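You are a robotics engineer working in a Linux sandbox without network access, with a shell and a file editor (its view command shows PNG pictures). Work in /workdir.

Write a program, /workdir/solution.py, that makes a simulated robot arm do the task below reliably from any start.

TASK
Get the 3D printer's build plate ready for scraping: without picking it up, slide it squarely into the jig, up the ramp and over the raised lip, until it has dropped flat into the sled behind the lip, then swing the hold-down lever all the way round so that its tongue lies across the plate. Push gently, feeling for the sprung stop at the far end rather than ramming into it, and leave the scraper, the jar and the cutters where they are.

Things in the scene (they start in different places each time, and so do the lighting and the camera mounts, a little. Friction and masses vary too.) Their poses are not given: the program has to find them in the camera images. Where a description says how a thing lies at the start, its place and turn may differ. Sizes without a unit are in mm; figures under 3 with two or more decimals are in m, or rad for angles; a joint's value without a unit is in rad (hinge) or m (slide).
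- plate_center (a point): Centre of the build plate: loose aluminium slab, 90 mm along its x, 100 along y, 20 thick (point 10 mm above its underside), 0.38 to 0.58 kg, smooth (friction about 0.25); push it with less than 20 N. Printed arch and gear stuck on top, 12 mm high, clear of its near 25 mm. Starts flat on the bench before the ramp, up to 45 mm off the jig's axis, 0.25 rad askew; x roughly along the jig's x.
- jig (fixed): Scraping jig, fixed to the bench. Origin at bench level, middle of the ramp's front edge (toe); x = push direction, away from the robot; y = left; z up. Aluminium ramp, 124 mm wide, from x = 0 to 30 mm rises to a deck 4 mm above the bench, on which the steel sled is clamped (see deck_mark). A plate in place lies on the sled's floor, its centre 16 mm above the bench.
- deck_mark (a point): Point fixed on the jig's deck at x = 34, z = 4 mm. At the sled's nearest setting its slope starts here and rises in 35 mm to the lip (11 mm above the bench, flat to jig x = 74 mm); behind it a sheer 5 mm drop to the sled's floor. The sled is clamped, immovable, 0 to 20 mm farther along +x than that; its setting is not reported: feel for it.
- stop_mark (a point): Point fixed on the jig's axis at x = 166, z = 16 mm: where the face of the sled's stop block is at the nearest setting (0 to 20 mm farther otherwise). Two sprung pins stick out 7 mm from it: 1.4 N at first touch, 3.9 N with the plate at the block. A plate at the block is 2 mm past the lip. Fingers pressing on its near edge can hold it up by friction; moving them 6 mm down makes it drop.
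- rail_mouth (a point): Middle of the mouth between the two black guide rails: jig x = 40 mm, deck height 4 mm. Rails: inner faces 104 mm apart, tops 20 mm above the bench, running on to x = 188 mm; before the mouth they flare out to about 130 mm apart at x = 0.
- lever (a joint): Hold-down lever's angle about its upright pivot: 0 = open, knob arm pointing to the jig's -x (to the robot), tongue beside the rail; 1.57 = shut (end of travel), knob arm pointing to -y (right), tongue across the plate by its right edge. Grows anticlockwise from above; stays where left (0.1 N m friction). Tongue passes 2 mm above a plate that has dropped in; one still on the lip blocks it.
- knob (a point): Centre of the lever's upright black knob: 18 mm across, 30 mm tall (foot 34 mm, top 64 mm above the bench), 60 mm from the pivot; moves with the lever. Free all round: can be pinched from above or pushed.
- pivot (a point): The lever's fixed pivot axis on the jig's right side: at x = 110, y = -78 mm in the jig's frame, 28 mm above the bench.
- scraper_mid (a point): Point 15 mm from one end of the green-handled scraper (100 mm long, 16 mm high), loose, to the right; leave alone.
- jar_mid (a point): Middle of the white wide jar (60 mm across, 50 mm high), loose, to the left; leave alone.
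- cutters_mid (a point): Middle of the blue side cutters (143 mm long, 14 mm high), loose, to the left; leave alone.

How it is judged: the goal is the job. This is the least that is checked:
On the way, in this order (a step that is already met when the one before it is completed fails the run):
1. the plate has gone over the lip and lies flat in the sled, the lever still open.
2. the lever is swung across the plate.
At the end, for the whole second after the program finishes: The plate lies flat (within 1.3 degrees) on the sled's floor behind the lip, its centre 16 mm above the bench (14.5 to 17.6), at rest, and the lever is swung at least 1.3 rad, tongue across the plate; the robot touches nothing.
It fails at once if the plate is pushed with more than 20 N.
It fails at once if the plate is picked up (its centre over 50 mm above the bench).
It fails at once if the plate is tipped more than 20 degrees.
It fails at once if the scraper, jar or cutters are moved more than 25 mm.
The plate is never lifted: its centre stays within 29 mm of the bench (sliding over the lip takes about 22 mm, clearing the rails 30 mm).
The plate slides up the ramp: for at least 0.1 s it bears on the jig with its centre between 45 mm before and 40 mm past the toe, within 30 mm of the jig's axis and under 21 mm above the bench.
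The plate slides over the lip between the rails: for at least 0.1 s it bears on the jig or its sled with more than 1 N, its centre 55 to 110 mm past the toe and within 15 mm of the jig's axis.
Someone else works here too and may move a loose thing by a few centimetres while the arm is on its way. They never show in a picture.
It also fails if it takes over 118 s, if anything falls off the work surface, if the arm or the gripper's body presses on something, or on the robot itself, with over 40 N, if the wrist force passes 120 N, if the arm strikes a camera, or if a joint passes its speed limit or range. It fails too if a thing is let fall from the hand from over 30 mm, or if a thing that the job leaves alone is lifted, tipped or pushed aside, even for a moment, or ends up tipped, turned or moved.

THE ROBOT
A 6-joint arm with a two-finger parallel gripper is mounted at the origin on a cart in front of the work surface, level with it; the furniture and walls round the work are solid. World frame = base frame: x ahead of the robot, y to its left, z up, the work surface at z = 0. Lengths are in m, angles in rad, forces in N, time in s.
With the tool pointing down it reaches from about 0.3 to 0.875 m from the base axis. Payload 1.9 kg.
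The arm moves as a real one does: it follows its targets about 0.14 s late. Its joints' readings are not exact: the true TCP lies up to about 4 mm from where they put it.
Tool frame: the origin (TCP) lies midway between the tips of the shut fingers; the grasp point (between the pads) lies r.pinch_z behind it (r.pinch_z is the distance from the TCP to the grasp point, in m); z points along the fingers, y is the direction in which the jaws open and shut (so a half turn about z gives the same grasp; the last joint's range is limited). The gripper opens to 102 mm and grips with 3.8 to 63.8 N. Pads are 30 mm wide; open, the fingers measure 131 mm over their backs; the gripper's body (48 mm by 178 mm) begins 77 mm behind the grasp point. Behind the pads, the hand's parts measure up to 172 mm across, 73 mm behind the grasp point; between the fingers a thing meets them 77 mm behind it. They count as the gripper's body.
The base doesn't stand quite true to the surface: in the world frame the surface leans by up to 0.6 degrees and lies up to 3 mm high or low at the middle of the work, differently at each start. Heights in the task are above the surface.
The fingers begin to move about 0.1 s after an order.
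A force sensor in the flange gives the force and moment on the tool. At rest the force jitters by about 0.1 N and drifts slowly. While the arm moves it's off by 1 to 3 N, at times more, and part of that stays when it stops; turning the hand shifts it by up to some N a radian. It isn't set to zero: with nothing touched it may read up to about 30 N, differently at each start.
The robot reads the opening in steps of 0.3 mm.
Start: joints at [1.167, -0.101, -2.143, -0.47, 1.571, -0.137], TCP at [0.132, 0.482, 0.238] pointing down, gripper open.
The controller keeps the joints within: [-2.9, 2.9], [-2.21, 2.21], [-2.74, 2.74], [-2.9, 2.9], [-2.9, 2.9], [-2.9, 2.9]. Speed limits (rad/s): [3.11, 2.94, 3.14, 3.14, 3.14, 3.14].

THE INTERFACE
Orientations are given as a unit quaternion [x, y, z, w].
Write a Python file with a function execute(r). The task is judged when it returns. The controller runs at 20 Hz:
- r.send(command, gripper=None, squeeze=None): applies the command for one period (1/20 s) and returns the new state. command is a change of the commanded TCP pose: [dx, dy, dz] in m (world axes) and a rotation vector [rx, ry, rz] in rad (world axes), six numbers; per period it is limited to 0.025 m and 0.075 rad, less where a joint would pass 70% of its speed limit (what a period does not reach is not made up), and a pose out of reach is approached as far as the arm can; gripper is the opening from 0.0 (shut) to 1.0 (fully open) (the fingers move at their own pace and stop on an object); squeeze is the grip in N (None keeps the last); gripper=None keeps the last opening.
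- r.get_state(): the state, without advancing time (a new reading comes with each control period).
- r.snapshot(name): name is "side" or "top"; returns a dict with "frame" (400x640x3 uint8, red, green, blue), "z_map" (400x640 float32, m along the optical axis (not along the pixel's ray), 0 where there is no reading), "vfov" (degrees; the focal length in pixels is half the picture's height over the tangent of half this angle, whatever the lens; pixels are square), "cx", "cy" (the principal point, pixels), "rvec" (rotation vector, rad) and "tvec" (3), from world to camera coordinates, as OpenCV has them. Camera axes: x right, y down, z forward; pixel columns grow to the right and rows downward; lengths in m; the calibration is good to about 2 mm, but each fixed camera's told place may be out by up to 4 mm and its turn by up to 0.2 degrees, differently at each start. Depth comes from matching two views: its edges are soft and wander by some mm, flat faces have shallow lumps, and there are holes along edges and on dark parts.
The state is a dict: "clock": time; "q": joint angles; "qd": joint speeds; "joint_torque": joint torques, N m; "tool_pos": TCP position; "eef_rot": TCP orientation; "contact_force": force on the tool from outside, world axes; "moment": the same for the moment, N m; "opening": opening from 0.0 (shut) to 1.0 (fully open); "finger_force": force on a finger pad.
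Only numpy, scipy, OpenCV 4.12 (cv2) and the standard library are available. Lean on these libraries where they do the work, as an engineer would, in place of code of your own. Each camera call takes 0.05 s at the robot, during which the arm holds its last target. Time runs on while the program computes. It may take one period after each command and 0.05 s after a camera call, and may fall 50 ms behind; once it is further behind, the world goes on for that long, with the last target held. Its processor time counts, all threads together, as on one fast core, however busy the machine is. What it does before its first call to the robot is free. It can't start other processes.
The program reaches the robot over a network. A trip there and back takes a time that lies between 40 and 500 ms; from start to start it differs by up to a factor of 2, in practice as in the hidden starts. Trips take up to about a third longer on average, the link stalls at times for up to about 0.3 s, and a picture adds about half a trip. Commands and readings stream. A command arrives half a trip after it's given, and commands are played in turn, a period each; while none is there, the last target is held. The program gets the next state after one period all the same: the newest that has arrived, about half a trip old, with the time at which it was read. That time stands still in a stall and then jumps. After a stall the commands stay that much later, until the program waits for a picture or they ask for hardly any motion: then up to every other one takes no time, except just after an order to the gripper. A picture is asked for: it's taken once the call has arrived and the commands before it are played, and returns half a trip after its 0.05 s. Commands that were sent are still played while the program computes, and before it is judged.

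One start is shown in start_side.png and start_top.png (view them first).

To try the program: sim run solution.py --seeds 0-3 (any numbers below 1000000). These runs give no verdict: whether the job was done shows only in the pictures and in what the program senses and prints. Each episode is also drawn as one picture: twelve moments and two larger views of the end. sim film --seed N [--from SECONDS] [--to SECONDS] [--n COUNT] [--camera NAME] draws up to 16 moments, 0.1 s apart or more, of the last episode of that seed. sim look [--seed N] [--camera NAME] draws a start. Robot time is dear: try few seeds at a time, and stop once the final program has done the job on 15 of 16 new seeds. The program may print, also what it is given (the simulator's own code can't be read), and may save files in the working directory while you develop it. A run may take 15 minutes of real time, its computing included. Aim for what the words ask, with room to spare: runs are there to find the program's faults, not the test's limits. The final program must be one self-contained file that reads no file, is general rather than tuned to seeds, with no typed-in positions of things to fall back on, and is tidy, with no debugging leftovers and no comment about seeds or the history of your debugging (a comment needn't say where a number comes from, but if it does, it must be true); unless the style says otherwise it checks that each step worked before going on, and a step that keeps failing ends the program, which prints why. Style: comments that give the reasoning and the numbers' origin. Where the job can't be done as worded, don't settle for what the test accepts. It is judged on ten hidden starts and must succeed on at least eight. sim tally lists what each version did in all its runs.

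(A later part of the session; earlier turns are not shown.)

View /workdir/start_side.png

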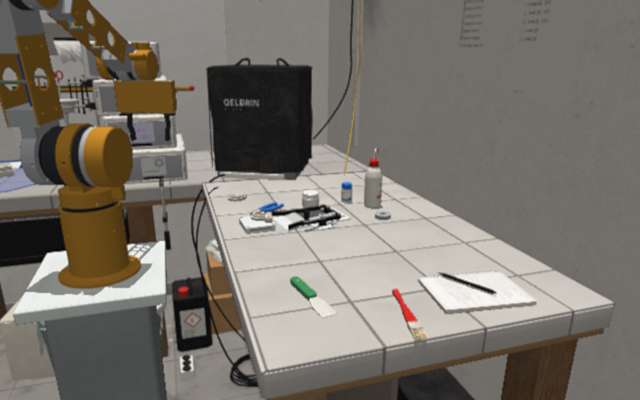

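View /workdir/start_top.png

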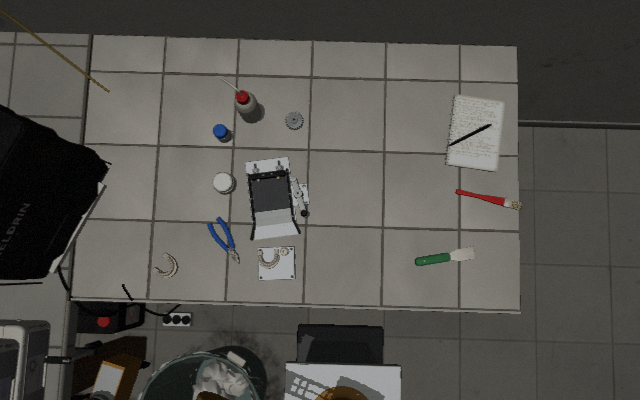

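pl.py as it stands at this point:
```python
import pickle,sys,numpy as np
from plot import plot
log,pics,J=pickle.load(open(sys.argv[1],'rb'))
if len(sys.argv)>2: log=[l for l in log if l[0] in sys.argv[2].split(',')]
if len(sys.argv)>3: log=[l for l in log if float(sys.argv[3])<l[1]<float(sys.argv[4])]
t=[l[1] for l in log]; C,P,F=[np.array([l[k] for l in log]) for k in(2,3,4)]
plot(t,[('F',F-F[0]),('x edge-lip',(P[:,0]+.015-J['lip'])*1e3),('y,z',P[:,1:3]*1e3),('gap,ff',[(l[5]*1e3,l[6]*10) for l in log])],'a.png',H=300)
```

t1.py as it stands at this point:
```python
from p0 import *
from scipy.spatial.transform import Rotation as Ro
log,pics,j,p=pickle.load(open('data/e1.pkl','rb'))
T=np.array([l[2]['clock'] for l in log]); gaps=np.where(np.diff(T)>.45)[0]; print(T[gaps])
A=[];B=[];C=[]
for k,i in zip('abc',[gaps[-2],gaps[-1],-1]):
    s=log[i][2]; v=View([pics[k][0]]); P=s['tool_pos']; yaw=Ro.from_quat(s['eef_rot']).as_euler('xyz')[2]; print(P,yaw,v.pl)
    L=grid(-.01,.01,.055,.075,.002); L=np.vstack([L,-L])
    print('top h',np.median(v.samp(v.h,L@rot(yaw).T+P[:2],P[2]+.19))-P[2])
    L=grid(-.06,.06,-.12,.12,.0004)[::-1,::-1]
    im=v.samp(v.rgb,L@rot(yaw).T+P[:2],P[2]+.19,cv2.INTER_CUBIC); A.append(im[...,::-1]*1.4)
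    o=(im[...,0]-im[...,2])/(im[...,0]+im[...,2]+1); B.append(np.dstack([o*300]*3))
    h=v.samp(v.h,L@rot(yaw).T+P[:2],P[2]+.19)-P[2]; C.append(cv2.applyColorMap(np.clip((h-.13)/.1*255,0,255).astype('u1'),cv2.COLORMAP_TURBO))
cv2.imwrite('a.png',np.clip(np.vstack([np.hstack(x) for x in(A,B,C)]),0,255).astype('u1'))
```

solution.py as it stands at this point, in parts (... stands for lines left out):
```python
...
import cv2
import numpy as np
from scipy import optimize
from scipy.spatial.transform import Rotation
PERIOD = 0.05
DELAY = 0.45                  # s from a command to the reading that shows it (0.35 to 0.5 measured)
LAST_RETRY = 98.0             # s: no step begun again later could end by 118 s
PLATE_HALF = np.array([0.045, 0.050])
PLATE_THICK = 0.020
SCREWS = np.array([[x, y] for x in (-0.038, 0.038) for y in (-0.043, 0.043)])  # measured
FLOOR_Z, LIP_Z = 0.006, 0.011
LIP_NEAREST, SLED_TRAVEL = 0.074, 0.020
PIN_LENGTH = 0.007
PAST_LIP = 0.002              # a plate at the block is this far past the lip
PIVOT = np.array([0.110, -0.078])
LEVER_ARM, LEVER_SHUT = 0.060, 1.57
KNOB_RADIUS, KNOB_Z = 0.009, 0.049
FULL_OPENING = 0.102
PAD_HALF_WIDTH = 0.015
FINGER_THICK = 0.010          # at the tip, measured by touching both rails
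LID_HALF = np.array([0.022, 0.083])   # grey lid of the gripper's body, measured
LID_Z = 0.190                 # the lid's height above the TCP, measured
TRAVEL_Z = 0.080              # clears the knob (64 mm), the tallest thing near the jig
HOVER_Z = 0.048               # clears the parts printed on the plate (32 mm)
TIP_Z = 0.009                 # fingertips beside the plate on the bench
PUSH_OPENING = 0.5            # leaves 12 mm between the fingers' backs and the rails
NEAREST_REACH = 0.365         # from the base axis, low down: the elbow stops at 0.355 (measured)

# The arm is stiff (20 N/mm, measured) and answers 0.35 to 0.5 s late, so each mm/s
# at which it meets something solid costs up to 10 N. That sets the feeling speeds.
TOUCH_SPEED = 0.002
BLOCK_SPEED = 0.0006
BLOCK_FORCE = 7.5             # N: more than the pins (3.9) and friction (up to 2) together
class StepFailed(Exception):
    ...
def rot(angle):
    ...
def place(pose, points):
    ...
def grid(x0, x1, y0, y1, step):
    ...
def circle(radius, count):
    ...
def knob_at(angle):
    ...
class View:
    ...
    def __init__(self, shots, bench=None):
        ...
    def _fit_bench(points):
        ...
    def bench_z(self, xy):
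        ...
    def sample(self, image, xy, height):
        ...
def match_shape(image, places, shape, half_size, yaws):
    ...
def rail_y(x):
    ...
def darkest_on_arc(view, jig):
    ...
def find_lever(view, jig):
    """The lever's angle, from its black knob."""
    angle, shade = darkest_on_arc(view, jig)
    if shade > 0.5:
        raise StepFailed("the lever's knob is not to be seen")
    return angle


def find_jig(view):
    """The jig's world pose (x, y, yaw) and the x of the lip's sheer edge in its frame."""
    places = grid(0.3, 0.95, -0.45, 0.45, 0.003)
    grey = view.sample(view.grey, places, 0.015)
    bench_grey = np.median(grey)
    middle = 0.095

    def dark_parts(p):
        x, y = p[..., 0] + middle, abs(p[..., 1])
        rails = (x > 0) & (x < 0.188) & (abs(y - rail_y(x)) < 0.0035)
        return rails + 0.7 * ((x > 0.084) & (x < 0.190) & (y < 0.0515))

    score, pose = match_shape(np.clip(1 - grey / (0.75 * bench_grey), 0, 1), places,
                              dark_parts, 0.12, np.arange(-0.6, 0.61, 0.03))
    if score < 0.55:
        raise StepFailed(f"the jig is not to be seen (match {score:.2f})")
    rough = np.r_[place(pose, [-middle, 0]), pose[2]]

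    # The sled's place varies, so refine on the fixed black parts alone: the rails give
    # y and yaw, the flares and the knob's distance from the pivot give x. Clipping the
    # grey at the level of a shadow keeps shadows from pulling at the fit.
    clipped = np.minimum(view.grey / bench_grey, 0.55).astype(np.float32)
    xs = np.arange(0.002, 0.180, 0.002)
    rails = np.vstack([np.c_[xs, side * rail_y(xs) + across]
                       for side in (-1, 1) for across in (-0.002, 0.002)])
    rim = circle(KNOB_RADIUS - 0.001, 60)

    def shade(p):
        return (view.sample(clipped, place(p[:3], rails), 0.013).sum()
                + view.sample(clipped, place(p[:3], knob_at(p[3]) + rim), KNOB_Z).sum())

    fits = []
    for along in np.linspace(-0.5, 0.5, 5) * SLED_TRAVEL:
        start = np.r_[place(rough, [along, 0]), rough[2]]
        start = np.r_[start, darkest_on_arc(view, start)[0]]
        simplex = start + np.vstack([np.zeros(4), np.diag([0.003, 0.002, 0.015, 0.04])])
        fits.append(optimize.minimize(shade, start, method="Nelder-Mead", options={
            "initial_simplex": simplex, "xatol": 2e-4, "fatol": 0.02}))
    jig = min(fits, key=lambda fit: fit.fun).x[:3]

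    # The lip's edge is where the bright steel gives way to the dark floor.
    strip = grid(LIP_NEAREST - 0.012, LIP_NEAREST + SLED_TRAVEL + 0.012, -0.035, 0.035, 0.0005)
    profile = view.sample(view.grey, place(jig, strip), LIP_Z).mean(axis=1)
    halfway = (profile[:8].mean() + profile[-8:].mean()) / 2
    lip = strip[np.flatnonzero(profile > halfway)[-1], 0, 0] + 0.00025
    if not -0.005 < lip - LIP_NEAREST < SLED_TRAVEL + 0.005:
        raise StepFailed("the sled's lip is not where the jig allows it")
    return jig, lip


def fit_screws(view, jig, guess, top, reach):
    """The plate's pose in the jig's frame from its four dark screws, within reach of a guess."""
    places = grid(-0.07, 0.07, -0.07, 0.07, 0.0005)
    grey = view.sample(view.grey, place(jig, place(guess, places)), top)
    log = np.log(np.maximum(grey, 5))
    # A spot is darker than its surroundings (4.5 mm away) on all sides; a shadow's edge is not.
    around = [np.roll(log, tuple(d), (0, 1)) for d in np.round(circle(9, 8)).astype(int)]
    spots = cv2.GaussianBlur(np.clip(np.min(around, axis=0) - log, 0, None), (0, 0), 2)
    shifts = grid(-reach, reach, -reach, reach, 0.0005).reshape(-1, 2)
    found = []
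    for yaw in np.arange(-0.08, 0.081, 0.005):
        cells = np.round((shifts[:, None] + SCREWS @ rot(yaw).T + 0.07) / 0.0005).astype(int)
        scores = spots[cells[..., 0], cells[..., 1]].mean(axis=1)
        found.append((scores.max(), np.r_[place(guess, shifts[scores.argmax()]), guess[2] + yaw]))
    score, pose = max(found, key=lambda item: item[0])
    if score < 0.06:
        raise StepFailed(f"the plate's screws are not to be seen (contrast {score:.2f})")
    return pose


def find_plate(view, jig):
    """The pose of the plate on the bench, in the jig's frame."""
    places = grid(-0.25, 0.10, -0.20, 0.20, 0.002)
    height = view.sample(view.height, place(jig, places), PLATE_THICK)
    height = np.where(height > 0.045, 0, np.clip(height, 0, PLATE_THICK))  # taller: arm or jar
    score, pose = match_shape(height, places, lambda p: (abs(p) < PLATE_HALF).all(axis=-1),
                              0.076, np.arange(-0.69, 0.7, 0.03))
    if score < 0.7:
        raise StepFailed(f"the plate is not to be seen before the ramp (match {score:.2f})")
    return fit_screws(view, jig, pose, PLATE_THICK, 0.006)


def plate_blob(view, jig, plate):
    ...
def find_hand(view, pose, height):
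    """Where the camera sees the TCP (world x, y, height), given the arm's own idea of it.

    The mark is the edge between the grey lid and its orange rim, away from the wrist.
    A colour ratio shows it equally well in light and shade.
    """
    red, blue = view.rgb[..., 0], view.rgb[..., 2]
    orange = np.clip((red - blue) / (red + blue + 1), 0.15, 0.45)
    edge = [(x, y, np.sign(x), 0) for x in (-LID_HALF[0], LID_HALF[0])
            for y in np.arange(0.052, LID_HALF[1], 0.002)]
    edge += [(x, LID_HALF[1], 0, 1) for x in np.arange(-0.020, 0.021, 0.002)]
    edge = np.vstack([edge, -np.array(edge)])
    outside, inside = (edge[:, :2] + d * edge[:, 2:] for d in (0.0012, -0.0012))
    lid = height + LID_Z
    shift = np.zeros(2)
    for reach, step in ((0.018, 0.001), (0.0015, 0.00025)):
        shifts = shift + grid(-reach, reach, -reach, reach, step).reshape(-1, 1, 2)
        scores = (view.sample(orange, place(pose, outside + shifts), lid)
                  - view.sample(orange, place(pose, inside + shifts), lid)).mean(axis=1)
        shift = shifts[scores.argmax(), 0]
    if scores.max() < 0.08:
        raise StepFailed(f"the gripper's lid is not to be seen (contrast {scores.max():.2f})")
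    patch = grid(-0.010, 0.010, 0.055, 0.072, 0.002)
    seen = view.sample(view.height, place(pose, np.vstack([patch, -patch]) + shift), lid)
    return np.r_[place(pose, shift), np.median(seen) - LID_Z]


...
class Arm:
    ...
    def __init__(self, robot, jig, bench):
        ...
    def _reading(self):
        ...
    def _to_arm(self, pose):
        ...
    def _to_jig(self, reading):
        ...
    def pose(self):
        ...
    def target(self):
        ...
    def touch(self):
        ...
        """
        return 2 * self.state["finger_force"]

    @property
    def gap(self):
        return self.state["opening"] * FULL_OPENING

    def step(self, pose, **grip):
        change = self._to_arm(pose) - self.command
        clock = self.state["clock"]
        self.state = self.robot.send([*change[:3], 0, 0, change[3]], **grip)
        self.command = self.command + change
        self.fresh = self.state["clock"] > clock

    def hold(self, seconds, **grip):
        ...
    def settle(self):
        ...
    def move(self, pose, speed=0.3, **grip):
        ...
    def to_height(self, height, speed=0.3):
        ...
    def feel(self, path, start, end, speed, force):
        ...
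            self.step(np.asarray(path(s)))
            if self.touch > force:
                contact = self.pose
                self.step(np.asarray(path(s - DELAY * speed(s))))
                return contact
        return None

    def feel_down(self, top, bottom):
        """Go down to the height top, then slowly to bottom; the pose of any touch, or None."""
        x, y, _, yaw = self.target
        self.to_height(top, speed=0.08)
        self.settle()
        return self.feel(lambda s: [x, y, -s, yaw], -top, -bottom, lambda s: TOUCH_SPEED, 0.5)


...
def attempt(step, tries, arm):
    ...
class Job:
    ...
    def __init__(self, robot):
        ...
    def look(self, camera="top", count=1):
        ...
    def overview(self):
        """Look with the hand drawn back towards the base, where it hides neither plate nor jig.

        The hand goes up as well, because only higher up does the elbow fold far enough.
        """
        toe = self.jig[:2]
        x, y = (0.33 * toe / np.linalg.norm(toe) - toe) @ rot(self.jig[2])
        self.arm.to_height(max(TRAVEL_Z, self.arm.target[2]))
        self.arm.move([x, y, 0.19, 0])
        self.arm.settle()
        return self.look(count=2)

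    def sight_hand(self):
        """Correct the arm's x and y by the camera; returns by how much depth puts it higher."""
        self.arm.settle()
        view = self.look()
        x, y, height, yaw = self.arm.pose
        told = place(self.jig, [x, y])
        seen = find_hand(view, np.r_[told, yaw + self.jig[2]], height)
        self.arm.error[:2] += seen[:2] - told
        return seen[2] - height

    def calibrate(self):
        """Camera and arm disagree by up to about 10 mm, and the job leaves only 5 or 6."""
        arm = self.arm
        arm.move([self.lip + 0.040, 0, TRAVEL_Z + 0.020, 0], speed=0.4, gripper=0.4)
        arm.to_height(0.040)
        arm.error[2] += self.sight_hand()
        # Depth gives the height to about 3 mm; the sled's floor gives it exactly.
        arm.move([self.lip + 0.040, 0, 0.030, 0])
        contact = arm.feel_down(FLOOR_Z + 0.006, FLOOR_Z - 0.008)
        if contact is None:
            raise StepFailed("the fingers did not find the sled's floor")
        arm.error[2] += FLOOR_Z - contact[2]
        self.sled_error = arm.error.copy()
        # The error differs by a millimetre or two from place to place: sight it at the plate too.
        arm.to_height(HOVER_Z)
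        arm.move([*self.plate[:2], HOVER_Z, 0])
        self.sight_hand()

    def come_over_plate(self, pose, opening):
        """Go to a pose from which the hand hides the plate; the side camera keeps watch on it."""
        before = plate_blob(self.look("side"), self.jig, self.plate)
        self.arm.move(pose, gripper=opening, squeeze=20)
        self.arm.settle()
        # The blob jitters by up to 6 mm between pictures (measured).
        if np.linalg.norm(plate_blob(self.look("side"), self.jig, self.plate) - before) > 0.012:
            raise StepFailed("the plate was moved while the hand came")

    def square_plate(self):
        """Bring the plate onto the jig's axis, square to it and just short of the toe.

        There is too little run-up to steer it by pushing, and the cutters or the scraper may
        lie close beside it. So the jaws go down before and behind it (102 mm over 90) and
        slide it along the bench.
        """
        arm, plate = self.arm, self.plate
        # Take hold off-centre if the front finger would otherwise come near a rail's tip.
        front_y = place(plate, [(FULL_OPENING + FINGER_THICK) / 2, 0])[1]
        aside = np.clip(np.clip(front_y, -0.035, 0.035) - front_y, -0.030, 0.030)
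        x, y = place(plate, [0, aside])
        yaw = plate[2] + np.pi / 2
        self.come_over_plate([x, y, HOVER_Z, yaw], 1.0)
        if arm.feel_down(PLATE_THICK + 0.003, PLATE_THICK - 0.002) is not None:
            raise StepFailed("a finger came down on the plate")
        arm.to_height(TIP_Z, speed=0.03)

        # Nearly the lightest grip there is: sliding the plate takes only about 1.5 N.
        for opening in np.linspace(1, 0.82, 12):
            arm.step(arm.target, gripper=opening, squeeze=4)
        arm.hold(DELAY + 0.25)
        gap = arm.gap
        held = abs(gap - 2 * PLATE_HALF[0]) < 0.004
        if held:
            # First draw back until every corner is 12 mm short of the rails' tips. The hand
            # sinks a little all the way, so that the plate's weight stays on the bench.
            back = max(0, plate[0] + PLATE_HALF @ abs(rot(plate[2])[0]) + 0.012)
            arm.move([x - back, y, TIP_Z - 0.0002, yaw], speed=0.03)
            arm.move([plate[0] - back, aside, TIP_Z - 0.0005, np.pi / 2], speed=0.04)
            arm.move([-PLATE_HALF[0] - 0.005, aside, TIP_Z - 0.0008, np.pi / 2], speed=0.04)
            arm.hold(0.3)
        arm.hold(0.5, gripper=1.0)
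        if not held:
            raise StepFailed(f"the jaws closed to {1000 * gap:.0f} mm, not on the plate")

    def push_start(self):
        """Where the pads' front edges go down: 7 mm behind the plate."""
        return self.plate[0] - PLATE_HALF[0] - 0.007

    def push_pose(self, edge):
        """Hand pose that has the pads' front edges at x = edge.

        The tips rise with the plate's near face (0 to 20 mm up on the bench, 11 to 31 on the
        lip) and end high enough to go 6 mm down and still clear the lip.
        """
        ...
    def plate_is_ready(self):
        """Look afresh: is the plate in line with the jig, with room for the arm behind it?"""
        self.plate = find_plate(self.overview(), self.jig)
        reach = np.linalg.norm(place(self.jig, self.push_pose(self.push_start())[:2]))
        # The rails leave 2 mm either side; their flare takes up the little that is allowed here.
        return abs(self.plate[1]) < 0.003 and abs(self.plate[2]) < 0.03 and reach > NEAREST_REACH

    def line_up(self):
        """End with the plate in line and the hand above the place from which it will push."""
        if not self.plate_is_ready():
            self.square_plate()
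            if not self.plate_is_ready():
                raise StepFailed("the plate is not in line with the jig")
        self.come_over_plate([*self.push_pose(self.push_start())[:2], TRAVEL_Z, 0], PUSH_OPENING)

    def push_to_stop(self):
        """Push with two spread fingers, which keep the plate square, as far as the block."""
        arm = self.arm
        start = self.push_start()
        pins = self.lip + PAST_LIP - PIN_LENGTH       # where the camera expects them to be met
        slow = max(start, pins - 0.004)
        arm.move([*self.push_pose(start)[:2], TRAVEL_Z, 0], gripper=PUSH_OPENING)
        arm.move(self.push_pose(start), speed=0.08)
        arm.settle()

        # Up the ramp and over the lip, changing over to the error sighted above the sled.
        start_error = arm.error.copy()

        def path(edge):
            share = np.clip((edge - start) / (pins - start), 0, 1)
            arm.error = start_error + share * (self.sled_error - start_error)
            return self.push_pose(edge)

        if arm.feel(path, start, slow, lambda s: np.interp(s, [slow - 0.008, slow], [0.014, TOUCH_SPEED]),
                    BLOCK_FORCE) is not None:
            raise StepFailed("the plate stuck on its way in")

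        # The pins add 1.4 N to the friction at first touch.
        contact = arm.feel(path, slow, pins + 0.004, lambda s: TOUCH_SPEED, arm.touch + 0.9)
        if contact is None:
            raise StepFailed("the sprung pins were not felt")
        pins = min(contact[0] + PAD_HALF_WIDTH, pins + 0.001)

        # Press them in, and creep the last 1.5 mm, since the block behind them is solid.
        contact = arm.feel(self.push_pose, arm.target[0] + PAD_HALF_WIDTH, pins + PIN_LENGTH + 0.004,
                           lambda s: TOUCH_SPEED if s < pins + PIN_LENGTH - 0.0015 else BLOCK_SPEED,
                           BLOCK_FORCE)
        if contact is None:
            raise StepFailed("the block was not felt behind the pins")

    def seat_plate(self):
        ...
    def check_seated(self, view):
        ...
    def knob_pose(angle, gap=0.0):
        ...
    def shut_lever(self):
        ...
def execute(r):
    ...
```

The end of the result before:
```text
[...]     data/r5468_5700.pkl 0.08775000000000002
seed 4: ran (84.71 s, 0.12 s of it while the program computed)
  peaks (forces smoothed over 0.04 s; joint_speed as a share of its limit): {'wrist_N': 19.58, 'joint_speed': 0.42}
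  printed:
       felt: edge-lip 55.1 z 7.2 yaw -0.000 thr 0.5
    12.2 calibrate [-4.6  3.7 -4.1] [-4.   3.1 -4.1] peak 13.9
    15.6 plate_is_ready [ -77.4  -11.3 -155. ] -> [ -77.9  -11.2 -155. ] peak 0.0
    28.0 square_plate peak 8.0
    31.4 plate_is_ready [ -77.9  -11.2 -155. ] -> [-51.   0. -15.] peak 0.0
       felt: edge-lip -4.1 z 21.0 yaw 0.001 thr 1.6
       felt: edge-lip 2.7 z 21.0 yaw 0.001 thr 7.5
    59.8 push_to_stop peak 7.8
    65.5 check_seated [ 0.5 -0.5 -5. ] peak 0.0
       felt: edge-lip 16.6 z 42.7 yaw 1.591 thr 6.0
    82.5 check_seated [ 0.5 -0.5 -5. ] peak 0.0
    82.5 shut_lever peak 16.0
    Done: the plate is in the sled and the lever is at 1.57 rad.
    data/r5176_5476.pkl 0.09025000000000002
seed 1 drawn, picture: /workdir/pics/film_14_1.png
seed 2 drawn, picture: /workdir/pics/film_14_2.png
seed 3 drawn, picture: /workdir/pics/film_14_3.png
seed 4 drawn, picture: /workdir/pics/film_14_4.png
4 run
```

```bash
cd /workdir; cat dev.py > fault.py; cat >> fault.py <<'E'
_n=[0]; _f2=Arm.feel
def _g(self,path,start,end,speed,force):
    if force==BLOCK_FORCE and start>_J['lip']-.0085 and _n[0]==0:
        _n[0]=1; _f2(self,path,start,_J['lip']-.0015,speed,force); return self.pose
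    return _f2(self,path,start,end,speed,force)
Arm.feel=_g
E
sim run fault.py --seeds 5; sim run dev.py --seeds 6-9
```

```text
seed 5: ran (100.72 s, 0.12 s of it while the program computed)
  peaks (forces smoothed over 0.04 s; joint_speed as a share of its limit): {'wrist_N': 18.47, 'joint_speed': 0.41}
  printed:
       felt: edge-lip 55.1 z 6.9 yaw 0.000 thr 0.5
    13.1 calibrate [-1.5  2.4 -5.8] [-0.5  2.3 -5.8] peak 13.3
    16.6 plate_is_ready [ -84.6  -10.4 -230. ] -> [ -84.7  -10.9 -230. ] peak 0.0
    29.2 square_plate peak 8.1
    32.6 plate_is_ready [ -84.7  -10.9 -230. ] -> [-51.    0.5   0. ] peak 0.0
       felt: edge-lip -4.6 z 20.4 yaw 0.001 thr 1.6
    56.6 push_to_stop peak 2.8
    Trying again: the plate has not dropped behind the lip.
       felt: edge-lip -4.9 z 20.7 yaw 0.000 thr 0.9
       felt: edge-lip 2.1 z 20.5 yaw 0.000 thr 7.5
    76.8 push_to_stop peak 7.6
    82.7 check_seated [ 0.5  0.  -5. ] peak 0.0
       felt: edge-lip 31.3 z 42.8 yaw 1.567 thr 6.0
    98.4 check_seated [ 0.5  0.  -5. ] peak 0.0
    98.4 shut_lever peak 14.6
    Done: the plate is in the sled and the lever is at 1.57 rad.
    data/r5169_6722.pkl 0.07425000000000001
seed 5 drawn, picture: /workdir/pics/film_15_5.png
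1 run
seed 6: ran (86.03 s, 0.14 s of it while the program computed)
  peaks (forces smoothed over 0.04 s; joint_speed as a share of its limit): {'wrist_N': 25.94, 'joint_speed': 0.41}
  printed:
       felt: edge-lip 55.1 z 5.5 yaw -0.000 thr 0.5
    13.1 calibrate [-0.2  1.3 -2.4] [-0.  -0.  -2.4] peak 19.1
    16.6 plate_is_ready [-72.5  11.5 -85. ] -> [-72.5  11.5 -85. ] peak 0.0
    29.1 square_plate peak 8.0
    32.5 plate_is_ready [-72.5  11.5 -85. ] -> [-49.5   0.    0. ] peak 0.0
       felt: edge-lip -5.6 z 20.8 yaw 0.000 thr 1.6
       felt: edge-lip 1.3 z 20.1 yaw 0.000 thr 7.5
    62.4 push_to_stop peak 7.7
    68.1 check_seated [ 0.5  0.  -5. ] peak 0.0
       felt: edge-lip 17.9 z 42.8 yaw 1.562 thr 6.0
    83.8 check_seated [ 0.5  0.  -5. ] peak 0.0
    83.8 shut_lever peak 14.2
    Done: the plate is in the sled and the lever is at 1.58 rad.
    data/r4789_6075.pkl 0.08725000000000002
seed 7: ran (84.55 s, 0.15 s of it while the program computed)
  peaks (forces smoothed over 0.04 s; joint_speed as a share of its limit): {'wrist_N': 18.1, 'joint_speed': 0.41}
  printed:
       felt: edge-lip 55.1 z 7.4 yaw -0.000 thr 0.5
    12.3 calibrate [ 0.6  2.9 -1.4] [ 0.7  1.7 -1.4] peak 13.2
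    15.6 plate_is_ready [-81.9  33.4 165. ] -> [-81.7  33.4 165. ] peak 0.0
    29.6 square_plate peak 8.0
    33.0 plate_is_ready [-81.7  33.4 165. ] -> [-49.5   1.    0. ] peak 0.0
       felt: edge-lip -6.1 z 20.3 yaw 0.000 thr 1.6
       felt: edge-lip 0.8 z 20.0 yaw 0.001 thr 7.5
    61.9 push_to_stop peak 7.8
    67.6 check_seated [ 0.  0. -5.] peak 0.0
       felt: edge-lip 14.6 z 42.8 yaw 1.548 thr 6.0
    82.4 check_seated [ 0.  0. -5.] peak 0.0
    82.4 shut_lever peak 13.3
    Done: the plate is in the sled and the lever is at 1.56 rad.
    data/r5055_5569.pkl 0.08975000000000002
seed 8: ran (85.02 s, 0.21 s of it while the program computed)
  peaks (forces smoothed over 0.04 s; joint_speed as a share of its limit): {'wrist_N': 19.08, 'joint_speed': 0.4}
  printed:
       felt: edge-lip 55.1 z 7.1 yaw -0.000 thr 0.5
    12.5 calibrate [-1.2  1.9  2.8] [-1.6  1.1  2.8] peak 13.7
    15.4 plate_is_ready [-73.5 -10.  -65. ] -> [-73.5 -10.  -65. ] peak 0.0
    27.6 square_plate peak 8.0
    31.0 plate_is_ready [-73.5 -10.  -65. ] -> [-50.5   0.    0. ] peak 0.0
       felt: edge-lip -3.7 z 20.4 yaw 0.000 thr 1.6
       felt: edge-lip 3.3 z 20.4 yaw 0.000 thr 7.5
    60.2 push_to_stop peak 7.8
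    66.0 check_seated [ 0.5 -0.5 -5. ] peak 0.0
       felt: edge-lip 31.7 z 42.8 yaw 1.593 thr 6.0
    82.8 check_seated [ 0.5 -0.5 -5. ] peak 0.0
    82.8 shut_lever peak 13.9
    Done: the plate is in the sled and the lever is at 1.57 rad.
    data/r5368_5719.pkl 0.07525000000000001
seed 9: ran (84.05 s, 0.16 s of it while the program computed)
  peaks (forces smoothed over 0.04 s; joint_speed as a share of its limit): {'wrist_N': 22.97, 'joint_speed': 0.4}
  printed:
       felt: edge-lip 55.1 z 8.3 yaw -0.000 thr 0.5
    11.5 calibrate [ 5.   4.1 -3. ] [ 5.1  3.6 -3. ] peak 17.0
    14.9 plate_is_ready [-75.8  37.5 210. ] -> [-75.9  37.5 210. ] peak 0.0
    28.9 square_plate peak 8.0
    32.3 plate_is_ready [-75.9  37.5 210. ] -> [-50.    0.5  -5. ] peak 0.0
       felt: edge-lip -5.3 z 20.2 yaw 0.000 thr 1.9
       felt: edge-lip 1.6 z 20.3 yaw 0.000 thr 7.5
    59.8 push_to_stop peak 8.2
    65.6 check_seated [ 0.   0.5 -5. ] peak 0.0
       felt: edge-lip 31.3 z 42.8 yaw 1.577 thr 6.0
    81.8 check_seated [ 0.   0.5 -5. ] peak 0.0
    81.8 shut_lever peak 15.2
    Done: the plate is in the sled and the lever is at 1.56 rad.
    data/r5160_5388.pkl 0.07475000000000001
seed 6 drawn, picture: /workdir/pics/film_19_6.png
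seed 7 drawn, picture: /workdir/pics/film_19_7.png
seed 8 drawn, picture: /workdir/pics/film_19_8.png
seed 9 drawn, picture: /workdir/pics/film_19_9.png
4 run
```

```bash
cd /workdir; cat > t3.py <<'E'
import pickle,glob,numpy as np,cv2,re
src=open('solution.py').read()
src=src.replace("    if score < 0.55:","    S.append(('jig',score))\n    if score < 0.55:").replace("    if score < 0.06:","    S.append(('screw',score))\n    if score < 0.06:").replace("    if score < 0.7:","    S.append(('plate',score))\n    if score < 0.7:").replace("    if shade > 0.5:","    S.append(('knob',shade))\n    if shade > 0.5:").replace("    if scores.max() < 0.08:","    S.append(('lid',scores.max()))\n    if scores.max() < 0.08:")
S=[];exec(src)
A=[]
for fn in sorted(glob.glob('data/r*.pkl')):
    log,pics,J=pickle.load(open(fn,'rb')); S.clear()
    T=[p for p in pics if p[0]=='top']; v=View([T[0][2],T[1][2]]); jig,lip=find_jig(v); pl=find_plate(v,jig); find_lever(v,jig)
    for p in T[2:4]:
        if log[p[1]-1][0] in('sight_hand',):
            q=log[p[1]-1][3]; find_hand(View([p[2]],v.bench),np.r_[place(jig,q[:2]),q[3]+jig[2]],q[2])
    if len(T)>8:
        find_plate(View([T[6][2],T[7][2]],v.bench),jig)
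    w=View([T[-1][2],T[-2][2]],v.bench); fit_screws(w,jig,np.array([lip+.045,0,0]),.026,.012); find_lever(w,jig)
    Sd=[plate_blob(View([p[2]],v.bench),jig,pl if i<2 else np.array([-.05,0,0])) for i,p in enumerate([p for p in pics if p[0]=='side'])]
    print(fn,jig.round(3),' '.join('%s %.2f'%s for s in S),[round(1e3*np.linalg.norm(Sd[i]-Sd[i+1]),1) for i in range(0,len(Sd)-1,2)])
    A.append(np.dstack([v.grey,w.grey,w.grey])[60:330,130:530]*1.4)
while len(A)%4: A.append(A[0]*0)
cv2.imwrite('a.png',np.clip(np.vstack([np.hstack(A[i:i+4]) for i in range(0,len(A),4)]),0,255).astype('u1'))
log,pics,j,p=pickle.load(open('data/e1.pkl','rb'))
Q=np.array([l[2]['q'] for l in log]);P=np.array([l[2]['tool_pos'] for l in log]);r=np.hypot(P[:,0],P[:,1])
def fk(p,a,b): return p[0]*np.sin(a)+p[1]*np.sin(a-b)+p[2], p[0]*np.cos(a)+p[1]*np.cos(a-b)+p[3]
def res(p):
    x,z=fk(p,Q[:,1],Q[:,2]); return np.r_[np.hypot(x,p[4])-r,z-P[:,2]]
o=optimize.least_squares(res,[.35,.35,.22,.05,.05]);print(o.x,abs(o.fun).max())
x,z=fk(o.x,np.arange(-1.2,.8,.15),-2.74);print(np.c_[np.hypot(x,o.x[4]),z].round(3))
E
python3 t3.py
```

View /workdir/a.png

```text
data/r4789_6075.pkl [ 0.479  0.108 -0.058] jig 0.87 plate 0.95 screw 0.36 knob 0.28 lid 0.15 lid 0.13 plate 0.92 screw 0.44 screw 0.33 knob 0.29 [np.float64(4.2), np.float64(1.5)]
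Traceback (most recent call last):
  File "/workdir/t3.py", line 14, in <module>
    w=View([T[-1][2],T[-2][2]],v.bench); fit_screws(w,jig,np.array([lip+.045,0,0]),.026,.012); find_lever(w,jig)
                                                                                               ~~~~~~~~~~^^^^^^^
  File "<string>", line 155, in find_lever
StepFailed: the lever's knob is not to be seen
```

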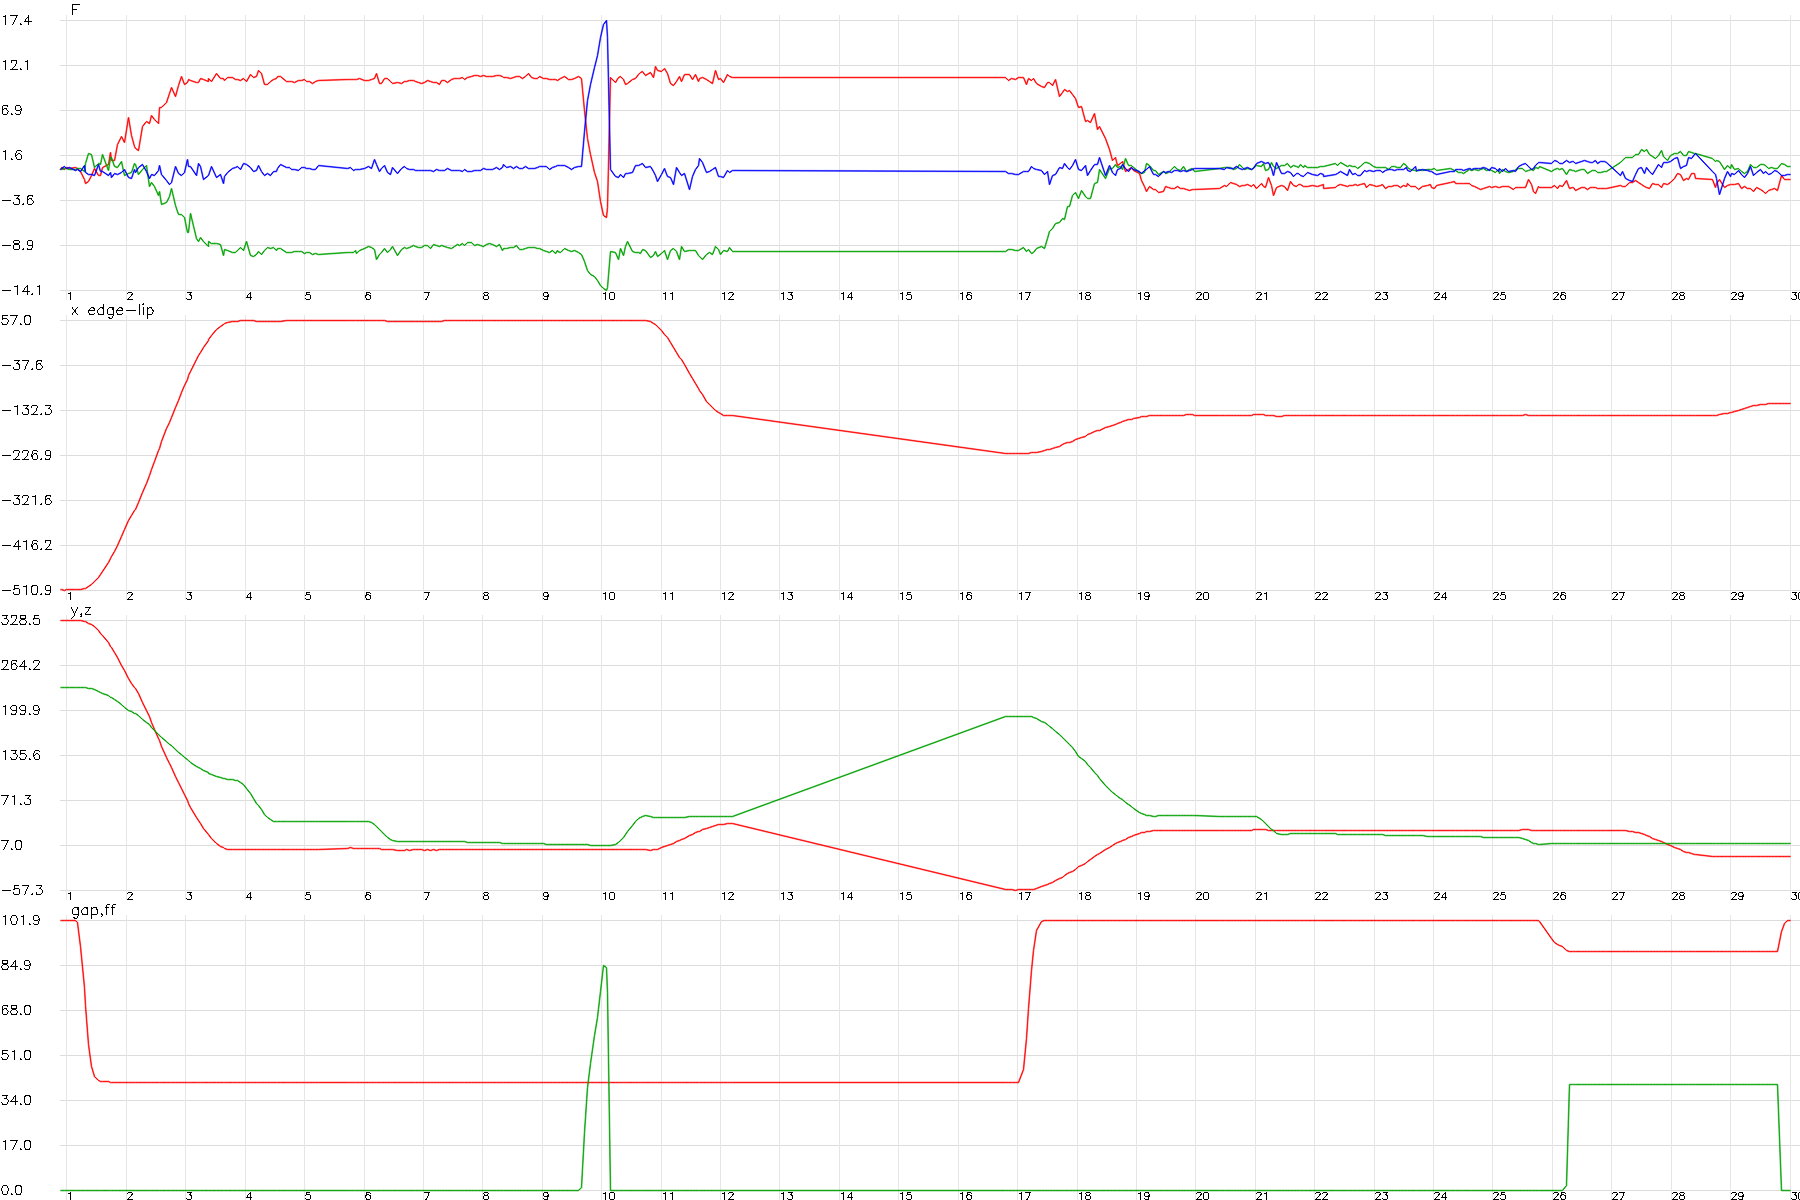

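```bash
cd /workdir; sed -i 's/View(\[T\[-1\]\[2\],T\[-2\]\[2\]\]/View([T[-1][2]]/; s/if len(T)>8:/if len(T)>11:/' t3.py; python3 t3.py
```

View /workdir/a.png

```text
data/r4789_6075.pkl [ 0.479  0.108 -0.058] jig 0.87 plate 0.95 screw 0.36 knob 0.28 lid 0.15 lid 0.13 plate 0.92 screw 0.44 screw 0.33 knob 0.29 [np.float64(4.2), np.float64(1.5)]
data/r4912_5652.pkl [ 0.491  0.065 -0.219] jig 0.86 plate 0.95 screw 0.56 knob 0.15 screw 0.43 knob 0.11 [np.float64(0.4)]
data/r5055_5569.pkl [ 0.506  0.057 -0.122] jig 0.85 plate 0.95 screw 0.53 knob 0.15 lid 0.19 lid 0.16 plate 0.94 screw 0.54 screw 0.42 knob 0.11 [np.float64(2.3), np.float64(2.4)]
data/r5160_5388.pkl [0.516 0.039 0.119] jig 0.84 plate 0.96 screw 0.55 knob 0.14 lid 0.19 lid 0.17 plate 0.94 screw 0.51 screw 0.46 knob 0.11 [np.float64(2.2), np.float64(2.3)]
data/r5169_6722.pkl [ 0.517  0.172 -0.098] jig 0.86 plate 0.96 screw 0.52 knob 0.16 lid 0.20 lid 0.16 plate 0.93 screw 0.45 screw 0.42 knob 0.14 [np.float64(0.5), np.float64(6.9)]
data/r5176_5476.pkl [ 0.518  0.048 -0.194] jig 0.82 plate 0.96 screw 0.38 knob 0.12 lid 0.19 lid 0.16 plate 0.94 screw 0.45 screw 0.37 knob 0.11 [np.float64(2.9), np.float64(1.1)]
data/r5368_5719.pkl [0.537 0.072 0.122] jig 0.86 plate 0.95 screw 0.51 knob 0.12 lid 0.19 lid 0.20 plate 0.93 screw 0.59 screw 0.50 knob 0.11 [np.float64(0.8), np.float64(1.5)]
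data/r5468_5700.pkl [0.547 0.07  0.029] jig 0.83 plate 0.96 screw 0.51 knob 0.20 lid 0.17 lid 0.19 plate 0.92 screw 0.58 screw 0.55 knob 0.20 [np.float64(2.5), np.float64(0.7)]
data/r5568_5624.pkl [ 0.557  0.062 -0.183] jig 0.84 plate 0.96 screw 0.42 knob 0.11 lid 0.19 lid 0.20 plate 0.94 screw 0.42 screw 0.32 knob 0.10 [np.float64(1.6), np.float64(3.0)]
data/r5582_4946.pkl [ 0.558 -0.005  0.199] jig 0.83 plate 0.96 screw 0.45 knob 0.11 lid 0.22 lid 0.19 plate 0.94 screw 0.48 screw 0.42 knob 0.08 [np.float64(0.7), np.float64(3.1)]
[0.35650976 0.35930951 0.20980554 0.04678897 0.07665291] 0.0015861947870994264
[[ 0.249  0.187]
 [ 0.268  0.181]
 [ 0.287  0.173]
 [ 0.305  0.161]
 [ 0.32   0.147]
 [ 0.334  0.131]
 [ 0.345  0.113]
 [ 0.353  0.093]
 [ 0.359  0.073]
 [ 0.361  0.051]
 [ 0.36   0.03 ]
 [ 0.356  0.009]
 [ 0.349 -0.011]
 [ 0.339 -0.03 ]]
```

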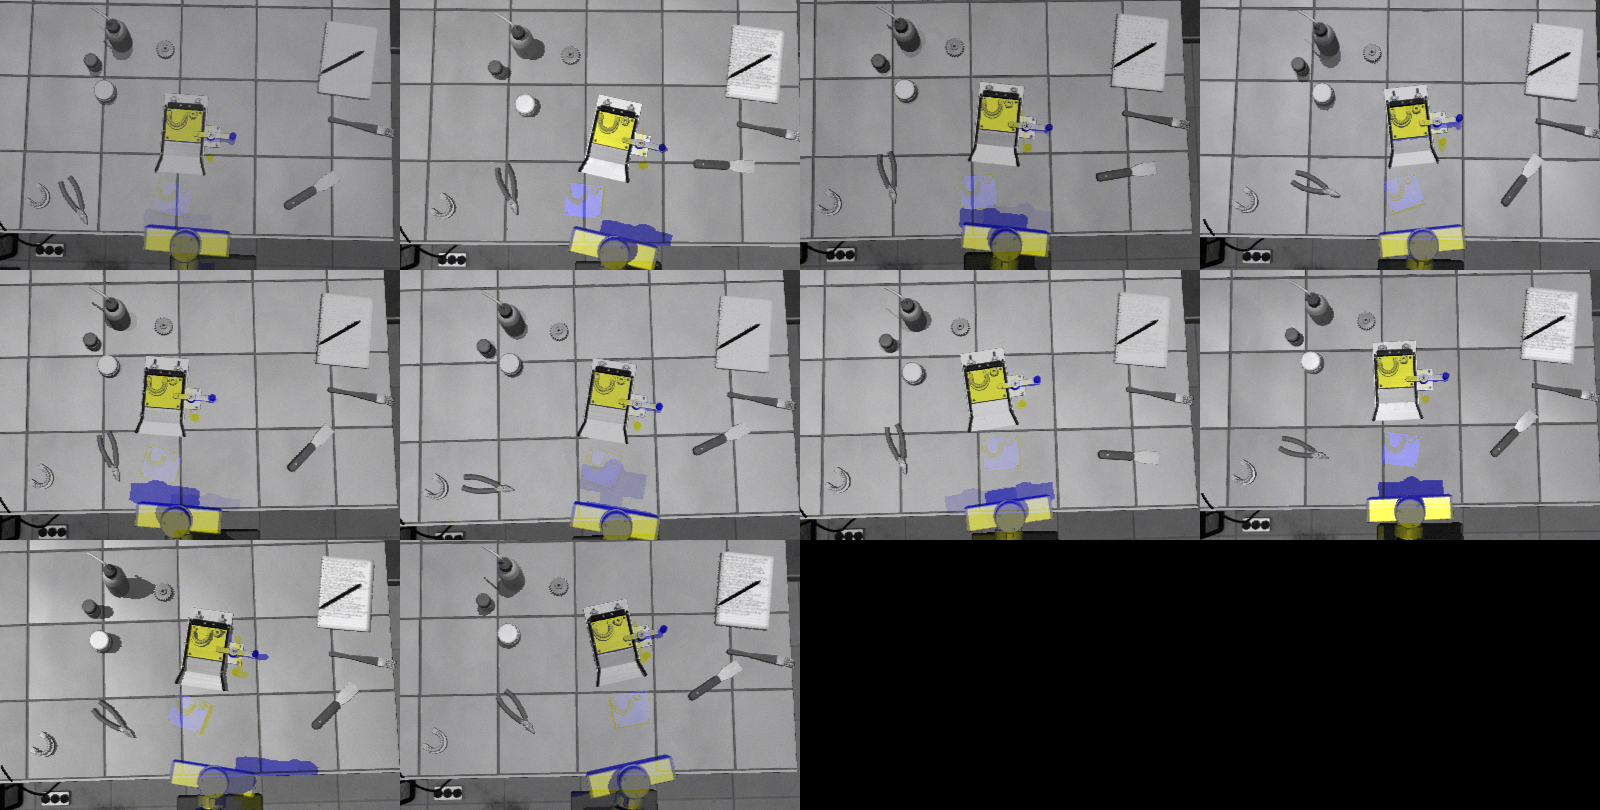

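```bash
cd /workdir; python3 - <<'E'
s=open('solution.py').read()
def rep(a,b):
    global s
    assert s.count(a)==1,a
    s=s.replace(a,b)
rep("the elbow stops at 0.355 (measured)","the elbow stops at about 0.36 (measured)")
rep("if shade > 0.5:","if shade > 0.6:")
rep("if score < 0.06:","if score < 0.12:")
rep("if scores.max() < 0.08:","if scores.max() < 0.06:")
rep("up to 6 mm between","up to 7 mm between")
rep("(0.33 * toe","(0.32 * toe"); rep("[x, y, 0.19, 0]","[x, y, 0.20, 0]")
rep("def feel_down(self, top, bottom):","def feel_down(self, top, bottom, speed):")
rep("lambda s: TOUCH_SPEED, 0.5)","lambda s: speed, 0.5)")
rep("FLOOR_Z - 0.008)","FLOOR_Z - 0.008, TOUCH_SPEED)")
rep("        if arm.feel_down(PLATE_THICK + 0.003, PLATE_THICK - 0.002) is not None:","        # Pass the plate's top so slowly that a finger landing on it stays well under 20 N.\n        if arm.feel_down(PLATE_THICK + 0.003, PLATE_THICK - 0.002, TOUCH_SPEED / 2) is not None:")
rep('''    def step(self, pose''','''    def room(self, pose):
        """How far a low pose lies outside the ring round the base that the arm cannot reach."""
        return np.linalg.norm(self._to_arm(pose)[:2]) - NEAREST_REACH

    def step(self, pose''')
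rep('''    def push_start(self):
        """Where the pads' front edges go down: 7 mm behind the plate."""
        return self.plate[0] - PLATE_HALF[0] - 0.007

''','')
s=s.replace("self.push_start()","self.plate[0] - PUSH_FROM")
rep("NEAREST_REACH = ","PUSH_FROM = 0.052             # the pads go down this far behind the plate's centre: 7 mm clear\nNEAREST_REACH = ")
rep('''        reach = np.linalg.norm(place(self.jig, self.push_pose(self.plate[0] - PUSH_FROM)[:2]))
''','''        room = self.arm.room(self.push_pose(self.plate[0] - PUSH_FROM))
''')
rep("reach > NEAREST_REACH","room > 0")
rep('''            arm.move([-PLATE_HALF[0] - 0.005, aside, TIP_Z - 0.0008, np.pi / 2], speed=0.04)
''','''            # Stop 5 mm short of the toe, or on the ramp's foot if the arm needs the room.
            end = -PLATE_HALF[0] - 0.005
            end += np.clip(0.003 - arm.room(self.push_pose(end - PUSH_FROM)), 0, 0.020)
            arm.move([end, aside, TIP_Z - 0.0008, np.pi / 2], speed=0.03)
''')
rep("square to it and just short of the toe.","square to it and up to the toe.")
rep('''        self.come_over_plate([*self.push_pose(self.plate[0] - PUSH_FROM)[:2], TRAVEL_Z, 0], PUSH_OPENING)''','''        x, y, _, yaw = self.push_pose(self.plate[0] - PUSH_FROM)
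        self.come_over_plate([x, y, TRAVEL_Z, yaw], PUSH_OPENING)''')
rep('''        if arm.feel(path, start, slow, lambda s: np.interp(s, [slow - 0.008, slow], [0.014, TOUCH_SPEED]),
                    BLOCK_FORCE) is not None:
''','''        contact = arm.feel(path, start, slow,
                           lambda s: np.interp(s, [slow - 0.008, slow], [0.014, TOUCH_SPEED]),
                           BLOCK_FORCE)
        if contact is not None:
''')
open('solution.py','w').write(s)
E
cat solution.py wrap.txt > dev.py; cat dev.py > fault.py; cat >> fault.py <<'E'
NEAREST_REACH=0.389
_n=[0]; _sq=Job.square_plate
def _g(self):
    if _n[0]==0: _n[0]=1; self.plate=self.plate+[.012,0,0]
    _sq(self)
Job.square_plate=_g
E
sim run fault.py --seeds 6; python3 pl.py data/r4789_6075.pkl square_plate,feel_down
```

View /workdir/a.png

```text
seed 6: ran (100.67 s, 0.14 s of it while the program computed)
  peaks (forces smoothed over 0.04 s; joint_speed as a share of its limit): {'wrist_N': 25.94, 'joint_speed': 0.41}
  printed:
       felt: edge-lip 55.1 z 5.5 yaw -0.000 thr 0.5
    13.1 calibrate [-0.2  1.3 -2.4] [-0.  -0.  -2.4] peak 19.1
    16.7 plate_is_ready [-72.5  11.5 -85. ] -> [-72.5  11.5 -85. ] peak 0.0
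       felt: edge-lip -132.6 z 20.8 yaw 1.486 thr 0.5
    Trying again: a finger came down on the plate.
    28.4 plate_is_ready [-60.5  11.5 -85. ] -> [-72.5  11.5 -80. ] peak 7.6
    43.9 square_plate peak 8.0
    47.4 plate_is_ready [-72.5  11.5 -80. ] -> [-37.5   0.5   0. ] peak 0.0
       felt: edge-lip -5.6 z 20.2 yaw 0.001 thr 1.6
       felt: edge-lip 1.2 z 19.4 yaw 0.001 thr 7.5
    76.6 push_to_stop peak 7.7
    82.4 check_seated [ 0.5  0.  -5. ] peak 0.0
       felt: edge-lip 17.9 z 42.8 yaw 1.563 thr 6.0
    98.5 check_seated [ 0.5  0.  -5. ] peak 0.0
    98.5 shut_lever peak 14.5
    Done: the plate is in the sled and the lever is at 1.58 rad.
    data/r4789_6075.pkl 0.08725000000000002
seed 6 drawn, picture: /workdir/pics/film_20_6.png
1 run
```

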